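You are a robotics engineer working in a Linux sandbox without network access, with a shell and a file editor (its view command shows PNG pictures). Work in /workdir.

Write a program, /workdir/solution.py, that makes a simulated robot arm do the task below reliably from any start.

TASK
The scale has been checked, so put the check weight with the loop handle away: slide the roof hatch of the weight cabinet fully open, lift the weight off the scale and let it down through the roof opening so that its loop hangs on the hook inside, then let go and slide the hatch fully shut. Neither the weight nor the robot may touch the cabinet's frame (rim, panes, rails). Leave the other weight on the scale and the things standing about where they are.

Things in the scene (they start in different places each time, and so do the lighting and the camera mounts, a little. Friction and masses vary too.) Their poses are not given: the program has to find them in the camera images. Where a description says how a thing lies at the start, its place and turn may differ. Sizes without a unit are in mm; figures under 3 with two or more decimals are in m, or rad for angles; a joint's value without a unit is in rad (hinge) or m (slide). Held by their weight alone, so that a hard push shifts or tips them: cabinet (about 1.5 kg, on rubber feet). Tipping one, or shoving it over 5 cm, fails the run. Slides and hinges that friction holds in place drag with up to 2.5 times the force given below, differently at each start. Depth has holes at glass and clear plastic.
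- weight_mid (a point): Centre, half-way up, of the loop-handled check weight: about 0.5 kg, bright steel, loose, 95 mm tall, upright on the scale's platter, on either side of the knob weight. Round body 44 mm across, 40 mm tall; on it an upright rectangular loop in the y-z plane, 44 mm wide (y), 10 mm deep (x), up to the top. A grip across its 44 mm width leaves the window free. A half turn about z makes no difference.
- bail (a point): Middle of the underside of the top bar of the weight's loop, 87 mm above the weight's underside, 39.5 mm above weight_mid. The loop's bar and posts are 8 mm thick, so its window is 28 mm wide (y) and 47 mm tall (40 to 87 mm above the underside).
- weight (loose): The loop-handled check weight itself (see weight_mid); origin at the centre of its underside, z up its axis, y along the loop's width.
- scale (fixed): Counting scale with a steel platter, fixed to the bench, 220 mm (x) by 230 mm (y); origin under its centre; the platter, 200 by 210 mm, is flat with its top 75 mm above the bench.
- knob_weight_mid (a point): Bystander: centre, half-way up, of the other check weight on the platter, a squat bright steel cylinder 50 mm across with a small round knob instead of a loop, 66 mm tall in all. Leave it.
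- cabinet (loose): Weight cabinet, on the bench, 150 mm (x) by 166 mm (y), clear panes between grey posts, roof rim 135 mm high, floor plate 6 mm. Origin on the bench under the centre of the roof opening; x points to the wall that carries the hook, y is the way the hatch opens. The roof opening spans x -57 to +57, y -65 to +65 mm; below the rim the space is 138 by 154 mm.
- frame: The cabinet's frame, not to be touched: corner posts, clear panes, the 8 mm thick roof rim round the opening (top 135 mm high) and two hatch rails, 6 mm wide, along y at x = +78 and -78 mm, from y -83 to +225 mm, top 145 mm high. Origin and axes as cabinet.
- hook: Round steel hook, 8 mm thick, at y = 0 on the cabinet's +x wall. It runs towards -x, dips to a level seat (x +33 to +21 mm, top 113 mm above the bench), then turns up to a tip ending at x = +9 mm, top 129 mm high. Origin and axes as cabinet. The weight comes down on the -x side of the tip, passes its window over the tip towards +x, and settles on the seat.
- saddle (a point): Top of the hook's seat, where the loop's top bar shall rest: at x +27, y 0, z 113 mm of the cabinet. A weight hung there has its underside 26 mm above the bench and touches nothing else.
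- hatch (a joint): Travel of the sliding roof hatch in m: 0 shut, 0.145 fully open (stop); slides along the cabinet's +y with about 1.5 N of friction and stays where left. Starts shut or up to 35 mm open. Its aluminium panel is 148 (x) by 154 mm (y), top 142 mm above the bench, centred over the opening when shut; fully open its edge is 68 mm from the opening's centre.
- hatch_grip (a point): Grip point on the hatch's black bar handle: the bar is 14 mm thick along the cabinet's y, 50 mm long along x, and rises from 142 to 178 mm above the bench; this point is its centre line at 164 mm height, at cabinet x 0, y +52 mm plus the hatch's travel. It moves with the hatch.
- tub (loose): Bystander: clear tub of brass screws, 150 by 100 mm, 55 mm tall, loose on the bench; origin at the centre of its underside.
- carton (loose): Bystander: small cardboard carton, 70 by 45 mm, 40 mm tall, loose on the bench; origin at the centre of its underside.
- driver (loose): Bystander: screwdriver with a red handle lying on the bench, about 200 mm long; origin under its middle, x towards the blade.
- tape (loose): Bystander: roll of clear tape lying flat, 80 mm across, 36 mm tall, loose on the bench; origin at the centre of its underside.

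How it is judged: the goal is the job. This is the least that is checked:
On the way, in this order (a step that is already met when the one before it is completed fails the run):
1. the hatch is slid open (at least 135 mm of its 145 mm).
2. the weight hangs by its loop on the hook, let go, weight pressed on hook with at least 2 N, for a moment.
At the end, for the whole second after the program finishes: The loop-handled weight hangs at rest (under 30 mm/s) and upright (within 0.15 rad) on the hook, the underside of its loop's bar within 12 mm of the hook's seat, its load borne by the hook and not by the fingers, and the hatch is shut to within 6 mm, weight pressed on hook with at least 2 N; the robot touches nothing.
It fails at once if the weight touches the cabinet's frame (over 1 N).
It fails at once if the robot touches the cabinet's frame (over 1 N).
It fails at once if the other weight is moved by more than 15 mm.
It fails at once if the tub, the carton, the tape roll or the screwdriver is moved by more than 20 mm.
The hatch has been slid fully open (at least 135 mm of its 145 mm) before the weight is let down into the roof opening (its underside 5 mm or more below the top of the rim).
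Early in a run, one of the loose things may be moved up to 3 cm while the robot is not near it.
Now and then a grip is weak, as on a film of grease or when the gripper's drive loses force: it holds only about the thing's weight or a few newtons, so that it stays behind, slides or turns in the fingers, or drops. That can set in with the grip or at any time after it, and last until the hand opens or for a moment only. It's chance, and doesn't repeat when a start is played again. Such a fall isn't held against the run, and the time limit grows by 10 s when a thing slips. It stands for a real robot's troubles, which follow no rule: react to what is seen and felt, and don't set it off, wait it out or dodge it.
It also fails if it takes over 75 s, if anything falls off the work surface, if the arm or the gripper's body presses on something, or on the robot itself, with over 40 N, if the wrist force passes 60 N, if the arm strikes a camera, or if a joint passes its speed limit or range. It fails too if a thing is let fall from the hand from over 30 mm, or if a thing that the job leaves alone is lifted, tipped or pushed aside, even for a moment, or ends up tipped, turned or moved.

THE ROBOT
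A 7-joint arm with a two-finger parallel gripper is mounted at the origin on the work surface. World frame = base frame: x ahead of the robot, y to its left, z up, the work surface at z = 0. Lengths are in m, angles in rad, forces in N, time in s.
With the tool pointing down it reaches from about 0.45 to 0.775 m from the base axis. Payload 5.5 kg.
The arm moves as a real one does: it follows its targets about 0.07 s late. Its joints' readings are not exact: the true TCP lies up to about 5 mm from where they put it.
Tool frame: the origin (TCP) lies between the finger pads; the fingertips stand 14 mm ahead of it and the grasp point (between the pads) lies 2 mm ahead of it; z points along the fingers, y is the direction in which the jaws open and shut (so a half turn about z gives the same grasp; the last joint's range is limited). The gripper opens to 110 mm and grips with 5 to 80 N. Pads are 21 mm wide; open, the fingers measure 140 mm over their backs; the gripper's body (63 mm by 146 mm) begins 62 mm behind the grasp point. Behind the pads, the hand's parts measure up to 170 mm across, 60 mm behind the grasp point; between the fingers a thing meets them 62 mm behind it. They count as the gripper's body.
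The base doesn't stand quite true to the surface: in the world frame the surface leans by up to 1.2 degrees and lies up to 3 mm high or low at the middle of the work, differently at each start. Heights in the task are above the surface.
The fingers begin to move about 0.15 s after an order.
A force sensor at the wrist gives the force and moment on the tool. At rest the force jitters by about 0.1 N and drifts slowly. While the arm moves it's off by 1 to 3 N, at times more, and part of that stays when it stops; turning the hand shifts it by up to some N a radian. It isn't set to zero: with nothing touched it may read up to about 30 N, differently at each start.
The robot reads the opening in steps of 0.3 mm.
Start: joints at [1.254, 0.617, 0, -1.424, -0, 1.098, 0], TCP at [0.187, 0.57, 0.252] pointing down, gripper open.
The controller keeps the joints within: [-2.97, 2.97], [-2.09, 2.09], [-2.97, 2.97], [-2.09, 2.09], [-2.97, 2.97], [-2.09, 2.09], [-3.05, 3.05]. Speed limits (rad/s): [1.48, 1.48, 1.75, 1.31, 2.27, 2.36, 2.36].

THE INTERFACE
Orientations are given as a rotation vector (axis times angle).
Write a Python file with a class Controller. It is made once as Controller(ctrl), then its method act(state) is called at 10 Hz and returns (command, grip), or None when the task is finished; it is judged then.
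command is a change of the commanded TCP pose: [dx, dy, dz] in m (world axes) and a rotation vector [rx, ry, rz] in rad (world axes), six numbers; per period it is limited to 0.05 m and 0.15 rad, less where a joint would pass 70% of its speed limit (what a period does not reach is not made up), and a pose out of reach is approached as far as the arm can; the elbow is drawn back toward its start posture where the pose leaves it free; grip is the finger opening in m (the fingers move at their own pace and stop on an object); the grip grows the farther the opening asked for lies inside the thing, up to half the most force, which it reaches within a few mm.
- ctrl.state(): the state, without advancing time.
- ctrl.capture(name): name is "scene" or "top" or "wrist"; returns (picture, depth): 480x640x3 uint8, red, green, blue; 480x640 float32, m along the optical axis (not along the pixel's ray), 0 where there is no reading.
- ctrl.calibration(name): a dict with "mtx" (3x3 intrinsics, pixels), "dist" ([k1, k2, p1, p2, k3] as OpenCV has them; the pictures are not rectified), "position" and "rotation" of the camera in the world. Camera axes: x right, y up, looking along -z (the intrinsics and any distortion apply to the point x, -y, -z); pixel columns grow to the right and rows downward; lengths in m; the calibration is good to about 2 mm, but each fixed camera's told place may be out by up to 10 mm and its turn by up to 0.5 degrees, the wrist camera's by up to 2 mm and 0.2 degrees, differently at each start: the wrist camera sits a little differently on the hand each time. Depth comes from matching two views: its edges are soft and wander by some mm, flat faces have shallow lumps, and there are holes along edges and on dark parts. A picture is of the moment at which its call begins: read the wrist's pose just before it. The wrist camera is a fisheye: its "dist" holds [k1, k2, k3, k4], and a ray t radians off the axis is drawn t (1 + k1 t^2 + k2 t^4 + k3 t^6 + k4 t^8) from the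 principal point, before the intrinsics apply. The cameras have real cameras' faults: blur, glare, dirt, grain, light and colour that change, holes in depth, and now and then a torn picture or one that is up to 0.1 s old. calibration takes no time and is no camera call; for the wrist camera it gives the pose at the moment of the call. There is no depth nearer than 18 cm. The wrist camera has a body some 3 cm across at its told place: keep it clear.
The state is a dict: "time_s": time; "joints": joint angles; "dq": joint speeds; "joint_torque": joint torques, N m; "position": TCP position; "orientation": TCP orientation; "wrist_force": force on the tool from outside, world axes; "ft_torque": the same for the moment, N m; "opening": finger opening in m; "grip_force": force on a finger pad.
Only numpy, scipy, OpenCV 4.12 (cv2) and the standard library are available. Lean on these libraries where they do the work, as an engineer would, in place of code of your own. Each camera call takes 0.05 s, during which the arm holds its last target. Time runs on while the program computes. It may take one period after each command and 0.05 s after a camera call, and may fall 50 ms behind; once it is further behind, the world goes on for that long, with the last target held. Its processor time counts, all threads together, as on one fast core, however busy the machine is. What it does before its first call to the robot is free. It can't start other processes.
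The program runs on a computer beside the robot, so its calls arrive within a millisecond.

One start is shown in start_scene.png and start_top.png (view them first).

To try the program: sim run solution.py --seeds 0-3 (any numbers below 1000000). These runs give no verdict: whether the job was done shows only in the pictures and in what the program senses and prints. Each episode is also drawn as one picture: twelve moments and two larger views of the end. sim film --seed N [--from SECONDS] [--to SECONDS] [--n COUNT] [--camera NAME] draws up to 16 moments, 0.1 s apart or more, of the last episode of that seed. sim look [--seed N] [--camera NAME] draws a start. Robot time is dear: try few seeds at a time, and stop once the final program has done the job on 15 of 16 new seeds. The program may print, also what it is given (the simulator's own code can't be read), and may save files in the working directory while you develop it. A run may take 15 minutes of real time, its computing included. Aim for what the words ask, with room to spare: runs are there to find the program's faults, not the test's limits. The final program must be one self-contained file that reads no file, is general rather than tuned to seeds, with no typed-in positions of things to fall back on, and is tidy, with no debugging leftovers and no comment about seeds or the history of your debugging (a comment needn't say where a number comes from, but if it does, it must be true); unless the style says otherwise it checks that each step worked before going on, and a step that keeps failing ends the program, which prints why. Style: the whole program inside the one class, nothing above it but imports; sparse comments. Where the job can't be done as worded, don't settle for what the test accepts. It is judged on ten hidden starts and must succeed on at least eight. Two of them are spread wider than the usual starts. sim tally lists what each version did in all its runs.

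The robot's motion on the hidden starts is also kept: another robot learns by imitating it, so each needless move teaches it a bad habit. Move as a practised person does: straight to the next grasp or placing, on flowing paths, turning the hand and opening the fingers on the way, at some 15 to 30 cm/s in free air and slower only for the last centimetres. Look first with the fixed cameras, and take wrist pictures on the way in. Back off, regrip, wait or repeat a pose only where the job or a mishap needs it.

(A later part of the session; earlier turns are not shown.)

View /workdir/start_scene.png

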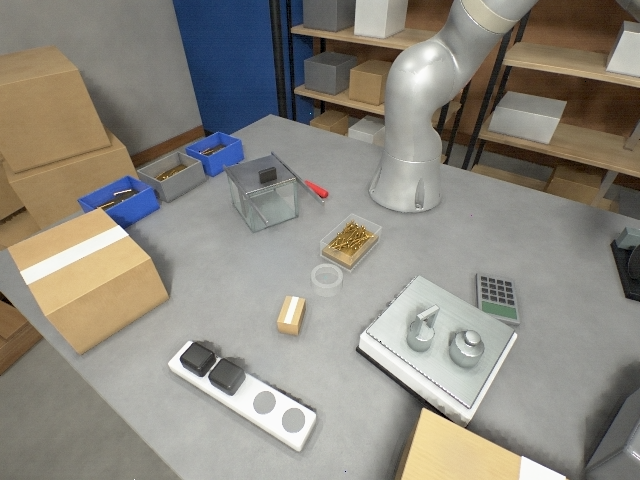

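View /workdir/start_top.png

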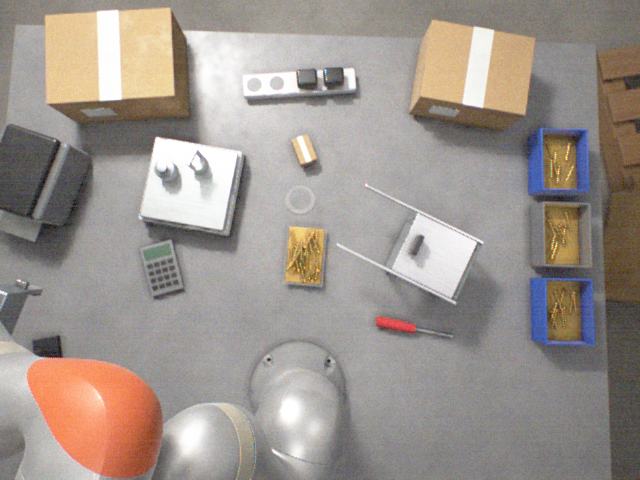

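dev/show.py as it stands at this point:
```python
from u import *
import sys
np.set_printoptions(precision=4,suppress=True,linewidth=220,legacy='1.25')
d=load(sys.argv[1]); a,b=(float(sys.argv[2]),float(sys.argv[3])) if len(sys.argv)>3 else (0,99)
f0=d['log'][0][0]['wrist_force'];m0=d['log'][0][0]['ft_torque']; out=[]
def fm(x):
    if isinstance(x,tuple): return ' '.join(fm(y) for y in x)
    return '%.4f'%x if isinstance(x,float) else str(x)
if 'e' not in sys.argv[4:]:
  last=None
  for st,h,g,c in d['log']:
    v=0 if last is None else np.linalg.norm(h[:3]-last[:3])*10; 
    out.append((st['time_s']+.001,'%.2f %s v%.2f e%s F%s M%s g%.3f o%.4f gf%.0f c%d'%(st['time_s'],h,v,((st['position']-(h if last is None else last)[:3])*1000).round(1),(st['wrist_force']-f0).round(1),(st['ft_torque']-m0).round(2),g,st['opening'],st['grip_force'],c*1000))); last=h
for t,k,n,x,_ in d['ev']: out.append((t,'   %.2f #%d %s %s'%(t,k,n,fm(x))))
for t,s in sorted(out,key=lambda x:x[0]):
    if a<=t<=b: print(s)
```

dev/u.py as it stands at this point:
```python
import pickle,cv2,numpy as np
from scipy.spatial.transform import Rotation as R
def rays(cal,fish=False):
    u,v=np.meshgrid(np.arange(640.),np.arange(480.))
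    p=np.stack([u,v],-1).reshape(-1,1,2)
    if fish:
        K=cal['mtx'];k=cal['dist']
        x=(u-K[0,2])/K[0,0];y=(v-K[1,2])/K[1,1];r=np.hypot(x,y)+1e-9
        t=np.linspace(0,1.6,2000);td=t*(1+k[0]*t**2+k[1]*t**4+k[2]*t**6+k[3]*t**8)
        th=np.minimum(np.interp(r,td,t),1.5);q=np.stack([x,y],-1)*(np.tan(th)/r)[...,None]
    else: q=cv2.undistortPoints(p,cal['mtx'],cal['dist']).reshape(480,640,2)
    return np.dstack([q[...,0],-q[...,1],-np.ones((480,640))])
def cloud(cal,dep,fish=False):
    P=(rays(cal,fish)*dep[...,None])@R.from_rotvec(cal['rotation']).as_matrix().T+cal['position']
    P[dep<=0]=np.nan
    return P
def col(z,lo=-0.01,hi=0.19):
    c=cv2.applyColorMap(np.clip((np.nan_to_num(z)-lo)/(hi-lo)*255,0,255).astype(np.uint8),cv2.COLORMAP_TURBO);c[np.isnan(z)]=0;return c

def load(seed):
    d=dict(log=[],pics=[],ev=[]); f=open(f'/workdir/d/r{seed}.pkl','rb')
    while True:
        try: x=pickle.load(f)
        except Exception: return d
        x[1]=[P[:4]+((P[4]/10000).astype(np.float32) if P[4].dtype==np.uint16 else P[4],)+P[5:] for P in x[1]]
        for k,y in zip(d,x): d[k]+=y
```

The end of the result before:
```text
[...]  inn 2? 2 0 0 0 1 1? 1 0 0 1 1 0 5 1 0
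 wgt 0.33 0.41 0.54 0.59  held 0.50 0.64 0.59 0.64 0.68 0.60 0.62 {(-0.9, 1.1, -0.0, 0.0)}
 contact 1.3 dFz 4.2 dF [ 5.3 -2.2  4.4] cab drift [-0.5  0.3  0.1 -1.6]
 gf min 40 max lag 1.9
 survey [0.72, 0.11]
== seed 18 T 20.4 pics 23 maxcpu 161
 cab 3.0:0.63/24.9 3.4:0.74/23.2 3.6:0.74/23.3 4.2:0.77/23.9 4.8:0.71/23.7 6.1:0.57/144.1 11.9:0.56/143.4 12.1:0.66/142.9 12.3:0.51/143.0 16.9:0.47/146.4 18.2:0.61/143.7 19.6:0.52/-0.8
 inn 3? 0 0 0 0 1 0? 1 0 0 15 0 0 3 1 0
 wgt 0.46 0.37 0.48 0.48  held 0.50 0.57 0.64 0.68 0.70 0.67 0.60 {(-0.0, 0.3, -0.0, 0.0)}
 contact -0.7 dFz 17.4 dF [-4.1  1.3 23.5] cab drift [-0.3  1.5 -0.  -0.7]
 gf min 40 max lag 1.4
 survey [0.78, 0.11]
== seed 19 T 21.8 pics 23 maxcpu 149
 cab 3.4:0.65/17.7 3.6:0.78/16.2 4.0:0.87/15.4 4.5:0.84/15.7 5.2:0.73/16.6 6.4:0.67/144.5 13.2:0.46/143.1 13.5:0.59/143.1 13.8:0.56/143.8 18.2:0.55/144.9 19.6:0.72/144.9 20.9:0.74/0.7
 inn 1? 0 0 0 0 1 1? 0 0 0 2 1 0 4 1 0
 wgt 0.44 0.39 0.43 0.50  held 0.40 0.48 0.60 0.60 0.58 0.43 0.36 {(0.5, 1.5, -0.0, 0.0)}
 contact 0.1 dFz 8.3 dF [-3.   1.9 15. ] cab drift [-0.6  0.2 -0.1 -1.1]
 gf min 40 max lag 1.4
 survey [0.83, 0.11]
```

```bash
cd /workdir; python3 dev/show.py 12 3.9 7 | cut -c1-180;  python3 dev/show.py 12 17 21| cut -c1-180; python3 dev/show.py 14 4 6.6 | cut -c1-180|grep -v 'v0.1'; python3 dev/show.py 15 3.5 6.3 | cut -c1-180|grep -v 'v0.1'; python3 - <<'E'
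import sys; sys.path.insert(0,'dev')
from u import *
for l in load(12)['log'][40:66]: print(l[0]['time_s'],l[0]['joints'].round(3),l[0]['orientation'].round(3))
E
```

```text
   3.95 #5 fit_cabinet 0.7686 [ 0.4502 -0.1717  0.      0.3923] 0.0325
   3.95 #5 fuse [ 0.4501 -0.1717  0.0036  0.3923] [ 0.4503 -0.1716  0.0037  0.3937] True
3.95 [ 0.4154 -0.0927  0.1688  0.3943] v0.01 e[-0.1  0.   4.3] F[-0.6  0.8 -0.2] M[ 0.04 -0.12 -0.36] g0.080 o0.0799 gf0 c90
4.10 [ 0.4154 -0.0927  0.1688  0.3943] v0.00 e[-0.  -0.   0.7] F[-0.6  0.6  0.3] M[ 0.05 -0.12 -0.35] g0.015 o0.0799 gf0 c0
4.20 [ 0.4154 -0.0927  0.1688  0.3943] v0.00 e[-0.  0.  0.] F[-0.6  0.4 -0.1] M[ 0.04 -0.12 -0.35] g0.015 o0.0799 gf0 c0
4.30 [ 0.4154 -0.0927  0.1688  0.3943] v0.00 e[-0. -0.  0.] F[-0.3  0.4  0.1] M[ 0.05 -0.11 -0.33] g0.015 o0.0707 gf0 c0
4.40 [ 0.4154 -0.0927  0.1688  0.3943] v0.00 e[ 0. -0.  0.] F[-0.2  0.3  0.1] M[ 0.04 -0.11 -0.35] g0.015 o0.0346 gf0 c0
4.50 [ 0.4154 -0.0927  0.1688  0.3943] v0.00 e[ 0.  0. -0.] F[-0.6  0.4  0. ] M[ 0.04 -0.11 -0.34] g0.015 o0.0176 gf0 c0
   4.60 #6 fit_cabinet 0.7729 [ 0.4501 -0.1718  0.      0.3917] 0.0323
   4.60 #6 fuse [ 0.4501 -0.1718  0.0037  0.3917] [ 0.4502 -0.1717  0.0037  0.3926] True
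4.60 [ 0.4142 -0.09    0.1686  0.3943] v0.03 e[ 0.1 -0.1 -0. ] F[ 0.3 -2.7 -2.2] M[-0.54 -0.29 -0.35] g0.015 o0.0156 gf2 c93
4.75 [ 0.411  -0.0821  0.1685  0.3943] v0.09 e[ 0.9 -2.   0.1] F[ 0.9 -3.1 -0.3] M[-0.6  -0.34 -0.34] g0.015 o0.0153 gf2 c2
4.85 [ 0.4054 -0.0692  0.1685  0.3943] v0.14 e[ 2.2 -5.3  0.1] F[-0.6 -4.9  1.8] M[-0.8  -0.03 -0.36] g0.015 o0.0153 gf2 c0
4.95 [ 0.3987 -0.0532  0.1681  0.3943] v0.17 e[ 3.7 -8.6  0. ] F[ 0.1 -3.6 -2.3] M[-0.8  -0.13 -0.35] g0.015 o0.0153 gf2 c2
5.05 [ 0.392  -0.0379  0.1679  0.3943] v0.17 e[  5.9 -10.9   0.5] F[-2.4 -4.5 -1.2] M[-0.87  0.21 -0.41] g0.015 o0.0153 gf2 c0
5.15 [ 0.3858 -0.0237  0.1677  0.3943] v0.16 e[ 11.6 -11.2   1.7] F[-2.6 -3.1 -0.9] M[-0.8  0.2 -0.4] g0.015 o0.0153 gf2 c0
5.25 [ 0.3803 -0.011   0.1674  0.3943] v0.14 e[ 17.8 -11.    3. ] F[-1.4 -4.1 -1.4] M[-0.8   0.15 -0.39] g0.015 o0.0153 gf2 c1
5.35 [ 0.3757 -0.0004  0.1671  0.3943] v0.12 e[ 22.4 -10.1   4. ] F[-1.3 -3.9 -2.2] M[-0.76  0.1  -0.37] g0.015 o0.0153 gf2 c0
5.45 [0.3723 0.0074 0.1669 0.3943] v0.09 e[25.7 -8.5  4.7] F[-1.4 -4.1 -2.8] M[-0.72  0.08 -0.37] g0.015 o0.0153 gf2 c0
5.55 [0.3708 0.0103 0.1667 0.3943] v0.03 e[27.4 -6.2  5.2] F[-1.6 -3.2 -1.7] M[-0.71  0.08 -0.37] g0.015 o0.0153 gf2 c0
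5.65 [0.3708 0.0103 0.1667 0.3943] v0.00 e[27.1 -2.6  5.4] F[-1.4 -2.8 -1.4] M[-0.65  0.04 -0.35] g0.015 o0.0153 gf2 c1
   5.75 #7 fit_cabinet 0.7180 [ 0.4497 -0.1634  0.      0.335 ] 0.1289
   5.75 #7 fuse [ 0.4497 -0.1634  0.0031  0.335 ] [ 0.4497 -0.1634  0.0032  0.3352] False
   5.75 #8 fit_cabinet 0.7548 [ 0.4496 -0.163   0.      0.3369] 0.1288
   5.75 #8 fuse [ 0.4496 -0.1629  0.0029  0.3369] [ 0.4496 -0.1631  0.003   0.3362] True
5.75 [0.3699 0.0132 0.1668 0.3943] v0.03 e[25.8 -0.2  5.2] F[ 2.7 -1.3  0.9] M[-0.34 -0.82 -0.32] g0.015 o0.0153 gf2 c161
5.95 [0.367  0.0205 0.1668 0.3943] v0.08 e[25.3 -1.6  4.9] F[ 3.2 -2.6  0.9] M[-0.47 -0.8  -0.31] g0.015 o0.0153 gf2 c2
6.05 [0.3653 0.0248 0.1668 0.3943] v0.05 e[26.4 -4.2  4.9] F[ 1.7 -3.3  0.2] M[-0.63 -0.48 -0.29] g0.015 o0.0153 gf2 c0
6.15 [0.3653 0.0248 0.1668 0.3943] v0.00 e[26.  -2.1  5. ] F[-1.4 -3.6  0.7] M[-0.65 -0.09 -0.33] g0.015 o0.0153 gf2 c0
   6.25 #9 fit_cabinet 0.7108 [ 0.45   -0.1622  0.      0.3425] 0.1447
   6.25 #9 fuse [ 0.4499 -0.1621  0.003   0.3425] [ 0.4497 -0.1623  0.003   0.3395] True
6.25 [0.3653 0.0248 0.1668 0.3943] v0.00 e[24.5  0.9  4.9] F[ 2.5 -1.4  0.5] M[-0.32 -0.84 -0.29] g0.070 o0.0153 gf2 c83
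6.40 [0.3653 0.0248 0.1668 0.3943] v0.00 e[23.3  1.3  4.6] F[ 3.1 -1.7  1.2] M[-0.24 -0.79 -0.27] g0.070 o0.0153 gf1 c0
6.50 [0.3653 0.0248 0.1698 0.3943] v0.03 e[22.   1.4  4.4] F[-0.7  0.  -0.1] M[ 0.07 -0.19 -0.29] g0.070 o0.0244 gf0 c1
6.60 [0.3651 0.0249 0.1783 0.3943] v0.09 e[20.7  1.4  2.2] F[-0.3 -0.  -0.6] M[ 0.08 -0.2  -0.29] g0.070 o0.0587 gf0 c0
6.70 [0.365  0.0249 0.1923 0.3943] v0.14 e[18.9  1.3 -1.7] F[-0.5  0.1 -0.3] M[ 0.05 -0.22 -0.28] g0.070 o0.0685 gf0 c1
6.80 [0.3647 0.025  0.2117 0.3943] v0.19 e[16.2  1.1 -5.9] F[ 0.2  1.  -0.3] M[ 0.05 -0.21 -0.28] g0.070 o0.0698 gf0 c3
6.90 [0.3644 0.0251 0.2322 0.3943] v0.21 e[ 12.3   0.9 -10.3] F[-0.1  1.5 -0.3] M[ 0.04 -0.24 -0.28] g0.070 o0.0701 gf0 c3
17.05 [ 0.4743 -0.1516  0.203   0.3506] v0.13 e[  1.5   0.  -12. ] F[ 0.4 -0.9  1.1] M[ 0.03 -0.19 -0.32] g0.064 o0.0639 gf0 c1
17.15 [ 0.4713 -0.1461  0.2127  0.3506] v0.12 e[ 1.6 -0.3 -8.3] F[-0.8 -0.7  0.1] M[ 0.06 -0.19 -0.33] g0.064 o0.0639 gf0 c0
17.25 [ 0.4645 -0.1334  0.2206  0.3506] v0.16 e[ 3.2 -3.4 -6.2] F[-0.4 -0.3  0.8] M[ 0.   -0.23 -0.34] g0.064 o0.0639 gf0 c3
17.35 [ 0.4545 -0.1147  0.2261  0.3506] v0.22 e[ 5.7 -8.2 -5.1] F[ 0.7 -0.3  0.1] M[-0.03 -0.21 -0.33] g0.064 o0.0639 gf0 c2
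17.45 [ 0.4419 -0.091   0.2292  0.3506] v0.27 e[  7.9 -12.2  -3.4] F[-0.6 -1.   0.7] M[-0.01 -0.21 -0.35] g0.064 o0.0639 gf0 c0
17.55 [ 0.4288 -0.0663  0.2305  0.3506] v0.28 e[  9.7 -15.3  -1.9] F[0.6 0.  0.2] M[ 0.01 -0.19 -0.33] g0.064 o0.0639 gf0 c0
17.65 [ 0.4157 -0.0416  0.2305  0.3506] v0.28 e[ 10.1 -16.   -0.6] F[-1.   0.2  0.1] M[ 0.03 -0.18 -0.35] g0.064 o0.0639 gf0 c0
17.75 [ 0.4032 -0.0181  0.2292  0.3506] v0.27 e[ 10.1 -16.    0.2] F[-1.7 -0.9 -0.1] M[ 0.04 -0.18 -0.36] g0.064 o0.0639 gf0 c2
17.85 [0.3932 0.0009 0.2266 0.3506] v0.22 e[  9.7 -15.3   1. ] F[-1.8 -0.5 -0.7] M[ 0.06 -0.17 -0.35] g0.064 o0.0639 gf0 c3
   17.95 #21 fit_cabinet 0.4131 [ 0.4429 -0.1452  0.      0.3508] 0.1415
   17.95 #21 fuse [ 0.4428 -0.1452  0.0018  0.3508] [ 0.4516 -0.1619  0.004   0.3506] True
17.95 [0.3855 0.0144 0.2222 0.3506] v0.16 e[  8.1 -12.4   1.9] F[-0.3  0.8  1.8] M[ 0.08 -0.13 -0.36] g0.064 o0.0639 gf0 c88
18.10 [0.3815 0.0217 0.216  0.3506] v0.10 e[ 6.7 -8.4  3.1] F[ 0.1 -2.   0.3] M[-0.04 -0.21 -0.36] g0.064 o0.0639 gf0 c0
18.20 [0.381  0.0226 0.2078 0.3506] v0.08 e[ 7.5 -4.7  5.5] F[0.7 1.1 1.9] M[ 0.09 -0.28 -0.37] g0.064 o0.0639 gf0 c0
18.30 [0.3812 0.0226 0.1946 0.3506] v0.13 e[10.  -0.2  8.5] F[0.1 1.4 0.7] M[ 0.07 -0.12 -0.35] g0.064 o0.0639 gf0 c0
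18.40 [0.3814 0.0225 0.183  0.3506] v0.12 e[12.8  0.8 12.6] F[-0.6  0.5  1.2] M[ 0.06 -0.12 -0.36] g0.064 o0.0639 gf0 c3
18.50 [0.3815 0.0225 0.1744 0.3506] v0.09 e[15.7  1.  12.5] F[-0.4  0.9 -0.5] M[ 0.04 -0.15 -0.38] g0.064 o0.0639 gf0 c2
18.60 [0.3816 0.0225 0.1687 0.3506] v0.06 e[17.6  1.2 10.8] F[-0.5 -0.1  0. ] M[ 0.05 -0.14 -0.35] g0.064 o0.0639 gf0 c4
18.70 [0.3816 0.0225 0.168  0.3506] v0.01 e[18.3  1.2  8.7] F[ 0.3 -0.1  0.6] M[ 0.03 -0.12 -0.33] g0.064 o0.0639 gf0 c1
18.80 [0.3816 0.0225 0.168  0.3506] v0.00 e[18.1  1.2  5.1] F[-0.2  0.6 -0.4] M[ 0.04 -0.13 -0.36] g0.015 o0.0639 gf0 c0
18.90 [0.3816 0.0225 0.168  0.3506] v0.00 e[17.4  1.1  4. ] F[-0.6  0.2  0.3] M[ 0.03 -0.15 -0.35] g0.015 o0.0639 gf0 c0
19.00 [0.3816 0.0225 0.168  0.3506] v0.00 e[16.6  1.1  3.6] F[-0.2  0.3  0.6] M[ 0.03 -0.15 -0.33] g0.015 o0.0548 gf0 c0
19.10 [0.3816 0.0225 0.168  0.3506] v0.00 e[15.8  1.   3.3] F[-0.5  0.2  0.5] M[ 0.06 -0.16 -0.34] g0.015 o0.0235 gf0 c0
19.20 [0.3816 0.0225 0.168  0.3506] v0.00 e[15.1  1.1  3.1] F[1.5 4.6 1.5] M[ 0.75 -0.47 -0.37] g0.015 o0.0163 gf2 c0
   19.30 #22 fit_cabinet 0.8011 [ 0.4498 -0.1622  0.      0.3502] 0.1403
   19.30 #22 fuse [ 0.4498 -0.1622  0.003   0.3502] [ 0.4505 -0.162   0.0033  0.3504] True
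19.30 [0.3827 0.0197 0.168  0.3506] v0.03 e[14.4  1.   2.9] F[1.3 4.2 1.3] M[ 0.69 -0.47 -0.37] g0.015 o0.0153 gf1 c93
19.45 [0.3858 0.0117 0.1681 0.3506] v0.09 e[12.3  2.7  2.6] F[1.9 5.4 1.7] M[ 0.81 -0.51 -0.36] g0.015 o0.0153 gf2 c0
19.55 [ 0.3907 -0.0014  0.1682  0.3506] v0.14 e[8.7 5.9 2.1] F[1.1 5.2 0.9] M[ 0.91 -0.56 -0.39] g0.015 o0.0153 gf2 c1
19.65 [ 0.3968 -0.0179  0.1683  0.3506] v0.18 e[4.1 9.2 1.3] F[1.5 5.3 1.5] M[ 0.97 -0.52 -0.35] g0.015 o0.0153 gf2 c2
19.75 [ 0.4029 -0.034   0.1684  0.3506] v0.17 e[ 0.2 11.4  0.6] F[2.1 5.3 1.1] M[ 0.96 -0.58 -0.38] g0.015 o0.0153 gf2 c2
19.85 [ 0.4087 -0.0495  0.1686  0.3506] v0.17 e[-1.3 11.2  0.4] F[1.6 5.3 1.1] M[ 0.93 -0.55 -0.38] g0.015 o0.0153 gf2 c1
19.95 [ 0.4141 -0.064   0.1688  0.3506] v0.16 e[-1.2 10.8  0.4] F[0.8 4.7 2.9] M[ 0.84 -0.39 -0.37] g0.015 o0.0153 gf2 c3
20.05 [ 0.4191 -0.0774  0.1691  0.3506] v0.14 e[-1.  10.2  0.3] F[1.3 5.9 3.5] M[ 0.86 -0.45 -0.38] g0.015 o0.0153 gf2 c2
20.15 [ 0.4235 -0.0892  0.1692  0.3506] v0.13 e[-0.7  9.4  0.2] F[1.5 4.6 1. ] M[ 0.88 -0.59 -0.38] g0.015 o0.0153 gf2 c1
20.25 [ 0.4273 -0.099   0.1693  0.3506] v0.11 e[-0.3  8.3  0.3] F[3.  4.3 1.9] M[ 0.87 -0.58 -0.37] g0.015 o0.0153 gf2 c2
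20.35 [ 0.4301 -0.1065  0.1695  0.3506] v0.08 e[0.  7.  0.3] F[0.4 4.6 3.1] M[ 0.81 -0.45 -0.37] g0.015 o0.0153 gf2 c2
20.45 [ 0.4314 -0.1099  0.1696  0.3506] v0.04 e[0.7 5.5 0.3] F[1.4 4.  2.3] M[ 0.8  -0.47 -0.37] g0.015 o0.0153 gf2 c2
20.55 [ 0.4314 -0.1099  0.1696  0.3506] v0.00 e[1.6 2.7 0.3] F[ 2.2  4.3 -0.1] M[ 0.75 -0.61 -0.38] g0.015 o0.0153 gf2 c1
   20.65 #23 fit_cabinet 0.7907 [ 0.451  -0.1622  0.      0.3519] 0.0027
   20.65 #23 fuse [ 0.4509 -0.1622  0.0036  0.3519] [ 0.4508 -0.1622  0.0035  0.3512] True
20.65 [ 0.4314 -0.1099  0.1696  0.3506] v0.00 e[2.5 0.5 0.4] F[1.7 4.1 0. ] M[ 0.71 -0.55 -0.38] g0.045 o0.0153 gf2 c79
20.80 [ 0.4314 -0.1099  0.1696  0.3506] v0.00 e[2.2 0.4 0.3] F[ 0.6  2.3 -0.2] M[ 0.39 -0.35 -0.35] g0.045 o0.0153 gf1 c0
20.90 [ 0.4313 -0.1098  0.1726  0.3506] v0.03 e[1.4 0.1 0.2] F[-0.5  0.2 -0.2] M[ 0.04 -0.18 -0.34] g0.045 o0.0244 gf0 c1
   4.05 #3 fit_cabinet 0.6915 [ 0.5309 -0.3635  0.     -0.1071] 0.0224
   4.05 #3 fuse [ 0.5308 -0.3635  0.0064 -0.1071] [ 0.5308 -0.3634  0.0067 -0.1059] True
4.40 [ 0.5361 -0.2887  0.1813 -0.1058] v0.09 e[-0.2  0.2  7.7] F[-0.2  1.1 -0.9] M[ 0.06 -0.04  0.05] g0.080 o0.0799 gf0 c0
4.50 [ 0.5362 -0.2888  0.1743 -0.1059] v0.07 e[-0.2  0.1  6.2] F[-0.2  0.6  0.5] M[ 0.05 -0.03  0.05] g0.080 o0.0799 gf0 c1
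   4.60 #4 fit_cabinet 0.7306 [ 0.5302 -0.3647  0.     -0.1094] 0.0232
   4.60 #4 fuse [ 0.5302 -0.3647  0.0061 -0.1094] [ 0.5305 -0.3642  0.0065 -0.1078] True
4.60 [ 0.5362 -0.2889  0.1724 -0.1071] v0.02 e[-0.1  0.1  4.6] F[-0.3  0.3  0.1] M[ 0.07 -0.03  0.06] g0.080 o0.0799 gf0 c81
4.75 [ 0.5362 -0.2889  0.1724 -0.1071] v0.00 e[-0.1  0.1  1.1] F[0.  0.2 0.3] M[ 0.06 -0.03  0.06] g0.015 o0.0799 gf0 c0
4.85 [ 0.5362 -0.2889  0.1724 -0.1071] v0.00 e[-0.1  0.   0. ] F[ 0.1  0.  -0.3] M[ 0.06 -0.03  0.05] g0.015 o0.0799 gf0 c0
4.95 [ 0.5362 -0.2889  0.1724 -0.1071] v0.00 e[-0.  0. -0.] F[ 0.1  0.2 -0.3] M[ 0.07 -0.03  0.06] g0.015 o0.0707 gf0 c0
5.05 [ 0.5362 -0.2889  0.1724 -0.1071] v0.00 e[-0. -0.  0.] F[ 0.2  0.2 -0. ] M[ 0.07 -0.03  0.06] g0.015 o0.0346 gf0 c0
5.15 [ 0.5362 -0.2889  0.1724 -0.1071] v0.00 e[-0.  0. -0.] F[ 0.1  0.2 -0.1] M[ 0.06 -0.03  0.06] g0.015 o0.0176 gf0 c0
   5.25 #5 fit_cabinet 0.6063 [ 0.5304 -0.3606  0.     -0.1078] 0.0180
   5.25 #5 fuse [ 0.5304 -0.3606  0.0059 -0.1078] [ 0.5304 -0.3624  0.0062 -0.1077] True
5.25 [ 0.5366 -0.2859  0.1724 -0.1071] v0.03 e[-0.  0. -0.] F[ 0.2  0.3 -0.1] M[ 0.07 -0.02  0.06] g0.015 o0.0156 gf0 c70
5.40 [ 0.5375 -0.2774  0.1722 -0.1071] v0.09 e[-0.3 -2.1  0. ] F[-0.1 -3.8 -1.2] M[-0.52 -0.01  0.02] g0.015 o0.0153 gf1 c0
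6.20 [ 0.5488 -0.1667  0.1714 -0.1071] v0.08 e[-0.7 -7.4  0. ] F[ 0.3 -1.8 -0.7] M[-0.49  0.09  0.03] g0.015 o0.0153 gf2 c0
6.30 [ 0.549  -0.1637  0.1713 -0.1071] v0.03 e[-0.5 -5.5  0.1] F[-0.8 -2.5 -0.5] M[-0.47  0.07  0.02] g0.015 o0.0153 gf1 c0
6.40 [ 0.549  -0.1637  0.1713 -0.1071] v0.00 e[-0.2 -2.2  0.1] F[-1.3 -4.3 -2.7] M[-0.89  0.22  0.01] g0.015 o0.0153 gf3 c0
   6.50 #6 fit_cabinet 0.5731 [ 0.5295 -0.3613  0.     -0.1077] 0.1453
   6.50 #6 fuse [ 0.5294 -0.3613  0.005  -0.1077] [ 0.53   -0.3615  0.0056 -0.1077] True
6.50 [ 0.549  -0.1637  0.1713 -0.1071] v0.00 e[-0.1 -0.3 -0. ] F[-0.5 -4.  -2.2] M[-0.77  0.09  0.03] g0.070 o0.0153 gf2 c82
   3.65 #3 fit_cabinet 0.7076 [ 0.6258 -0.1807  0.      0.4017] 0.0082
   3.65 #3 fuse [ 0.6258 -0.1806 -0.0017  0.4017] [ 0.6258 -0.1807 -0.0021  0.4017] False
3.65 [ 0.5924 -0.1377  0.2045  0.4026] v0.21 e[ 0.  -0.3 11.2] F[-0.8  0.5  1. ] M[-0.04  0.1   0.05] g0.080 o0.0799 gf0 c84
   3.80 #4 fit_cabinet 0.5941 [ 0.627  -0.1791  0.      0.4017] 0.0079
   3.80 #4 fuse [ 0.627  -0.1791 -0.0018  0.4017] [ 0.6259 -0.1803 -0.0006  0.4017] True
4.05 [ 0.6011 -0.1289  0.1732  0.4018] v0.09 e[-1.5 -1.6  7.2] F[0.3 0.1 0.3] M[0.04 0.08 0.07] g0.080 o0.0799 gf0 c0
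4.15 [ 0.6015 -0.1285  0.1673  0.4017] v0.06 e[-0.7 -0.6  5.8] F[ 0.2 -0.   0.2] M[0.   0.11 0.05] g0.080 o0.0799 gf0 c2
   4.25 #5 fit_cabinet 0.7562 [ 0.625  -0.1795  0.      0.4017] 0.0069
   4.25 #5 fuse [ 0.625  -0.1795 -0.0019  0.4017] [ 0.6254 -0.1799 -0.001   0.4017] True
4.25 [ 0.6015 -0.1285  0.1661  0.4017] v0.01 e[-0.3 -0.3  3.9] F[-0.   0.2 -0.6] M[-0.    0.1   0.04] g0.080 o0.0799 gf0 c75
4.40 [ 0.6015 -0.1285  0.1661  0.4017] v0.00 e[-0.1  0.   0.7] F[-0.1 -0.3  0.7] M[-0.02  0.11  0.06] g0.015 o0.0799 gf0 c0
4.50 [ 0.6015 -0.1285  0.1661  0.4017] v0.00 e[-0.  0. -0.] F[-0.3 -0.2  0.2] M[-0.01  0.11  0.06] g0.015 o0.0799 gf0 c0
4.60 [ 0.6015 -0.1285  0.1661  0.4017] v0.00 e[-0.  0. -0.] F[-0.4 -0.4  0.6] M[-0.01  0.11  0.05] g0.015 o0.0707 gf0 c0
4.70 [ 0.6015 -0.1285  0.1661  0.4017] v0.00 e[-0. -0.  0.] F[-0.5 -0.3  0.6] M[-0.01  0.1   0.05] g0.015 o0.0346 gf0 c1
4.80 [ 0.6015 -0.1285  0.1661  0.4017] v0.00 e[ 0.  -0.1 -0. ] F[ 1.1 -2.9 -1.3] M[-0.56 -0.14  0.07] g0.015 o0.0176 gf2 c0
   4.90 #6 fit_cabinet 0.7455 [ 0.6264 -0.1828  0.      0.4017] 0.0114
   4.90 #6 fuse [ 0.6264 -0.1828 -0.0019  0.4017] [ 0.6259 -0.1814 -0.0015  0.4017] True
4.90 [ 0.6004 -0.1257  0.1661  0.4017] v0.03 e[ 0.1 -0.2  0. ] F[ 1.2 -3.  -1.4] M[-0.55 -0.19  0.09] g0.015 o0.0156 gf2 c75
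5.05 [ 0.5971 -0.1178  0.1662  0.4017] v0.09 e[ 0.8 -2.   0. ] F[ 2.  -3.9 -0.3] M[-0.6  -0.22  0.08] g0.015 o0.0153 gf2 c0
5.85 [ 0.5514 -0.0121  0.1674  0.4017] v0.09 e[ 3.2 -7.4 -0.1] F[-0.3 -4.5 -1.9] M[-0.73  0.04  0.05] g0.015 o0.0153 gf2 c0
5.95 [ 0.549  -0.0065  0.1674  0.4017] v0.06 e[ 2.6 -5.9 -0. ] F[ 0.8 -3.4 -1.4] M[-0.66 -0.06  0.06] g0.015 o0.0153 gf2 c0
6.05 [ 0.5486 -0.0057  0.1675  0.4017] v0.01 e[ 1.7 -3.9  0. ] F[ 0.7 -2.4  0.5] M[-0.64 -0.08  0.04] g0.015 o0.0153 gf2 c0
6.15 [ 0.5486 -0.0057  0.1675  0.4017] v0.00 e[ 0.4 -0.8  0. ] F[ 1.2 -2.1  0.6] M[-0.55 -0.12  0.05] g0.015 o0.0153 gf2 c0
   6.25 #7 fit_cabinet 0.6601 [ 0.6246 -0.1805  0.      0.4017] 0.1427
   6.25 #7 fuse [ 0.6246 -0.1805 -0.0026  0.4017] [ 0.625  -0.1804 -0.0021  0.4017] True
6.25 [ 0.5486 -0.0057  0.1675  0.4017] v0.00 e[ 0.1 -0.2  0. ] F[ 1.5 -2.7  0.7] M[-0.6  -0.14  0.04] g0.070 o0.0153 gf2 c62
4.3 [ 0.085  0.428 -0.362 -2.043  0.23   0.692 -0.817] [-0.613  3.067 -0.013]
4.4 [ 0.085  0.428 -0.362 -2.043  0.23   0.692 -0.817] [-0.613  3.067 -0.013]
4.5 [ 0.082  0.428 -0.357 -2.043  0.227  0.692 -0.814] [-0.613  3.067 -0.012]
4.6 [ 0.073  0.426 -0.347 -2.043  0.22   0.691 -0.808] [-0.612  3.067 -0.013]
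4.75 [ 0.069  0.424 -0.339 -2.045  0.215  0.689 -0.801] [-0.612  3.067 -0.013]
4.85 [ 0.079  0.42  -0.339 -2.052  0.213  0.685 -0.79 ] [-0.612  3.067 -0.013]
4.95 [ 0.098  0.409 -0.335 -2.069  0.206  0.678 -0.764] [-0.612  3.067 -0.013]
5.05 [ 0.124  0.397 -0.327 -2.086  0.197  0.673 -0.726] [-0.612  3.069 -0.012]
5.15 [ 0.159  0.39  -0.325 -2.092  0.19   0.675 -0.685] [-0.613  3.071 -0.011]
5.25 [ 0.193  0.387 -0.322 -2.092  0.185  0.682 -0.644] [-0.614  3.076 -0.009]
5.35 [ 0.224  0.385 -0.319 -2.092  0.18   0.69  -0.607] [ 0.615 -3.08   0.006]
5.45 [ 0.252  0.384 -0.316 -2.092  0.176  0.697 -0.574] [ 0.614 -3.074  0.004]
5.55 [ 0.274  0.383 -0.314 -2.092  0.173  0.704 -0.546] [ 6.130e-01 -3.068e+00  2.000e-03]
5.65 [ 0.289  0.383 -0.312 -2.092  0.17   0.709 -0.528] [ 0.612 -3.062  0.   ]
5.75 [ 0.294  0.383 -0.311 -2.092  0.169  0.714 -0.521] [ 6.110e-01 -3.058e+00 -1.000e-03]
5.95 [ 0.298  0.384 -0.311 -2.092  0.169  0.718 -0.516] [ 6.090e-01 -3.052e+00 -2.000e-03]
6.05 [ 0.308  0.384 -0.309 -2.092  0.167  0.724 -0.503] [ 0.608 -3.046 -0.004]
6.15 [ 0.322  0.384 -0.307 -2.092  0.165  0.731 -0.486] [ 0.607 -3.04  -0.006]
6.25 [ 0.329  0.384 -0.306 -2.092  0.164  0.735 -0.478] [ 0.607 -3.035 -0.006]
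6.4 [ 0.33   0.385 -0.306 -2.092  0.164  0.739 -0.476] [ 0.605 -3.031 -0.007]
6.5 [ 0.331  0.386 -0.306 -2.092  0.163  0.743 -0.475] [ 0.604 -3.026 -0.008]
6.6 [ 0.332  0.384 -0.306 -2.092  0.161  0.75  -0.473] [ 0.604 -3.021 -0.009]
6.7 [ 0.335  0.372 -0.31  -2.092  0.155  0.764 -0.468] [ 0.603 -3.018 -0.01 ]
6.8 [ 0.342  0.347 -0.316 -2.092  0.144  0.79  -0.459] [ 0.602 -3.016 -0.01 ]
6.9 [ 0.349  0.309 -0.32  -2.092  0.125  0.827 -0.442] [ 0.602 -3.014 -0.011]
7.0 [ 0.351  0.262 -0.318 -2.09   0.101  0.874 -0.421] [ 0.602 -3.013 -0.011]
```

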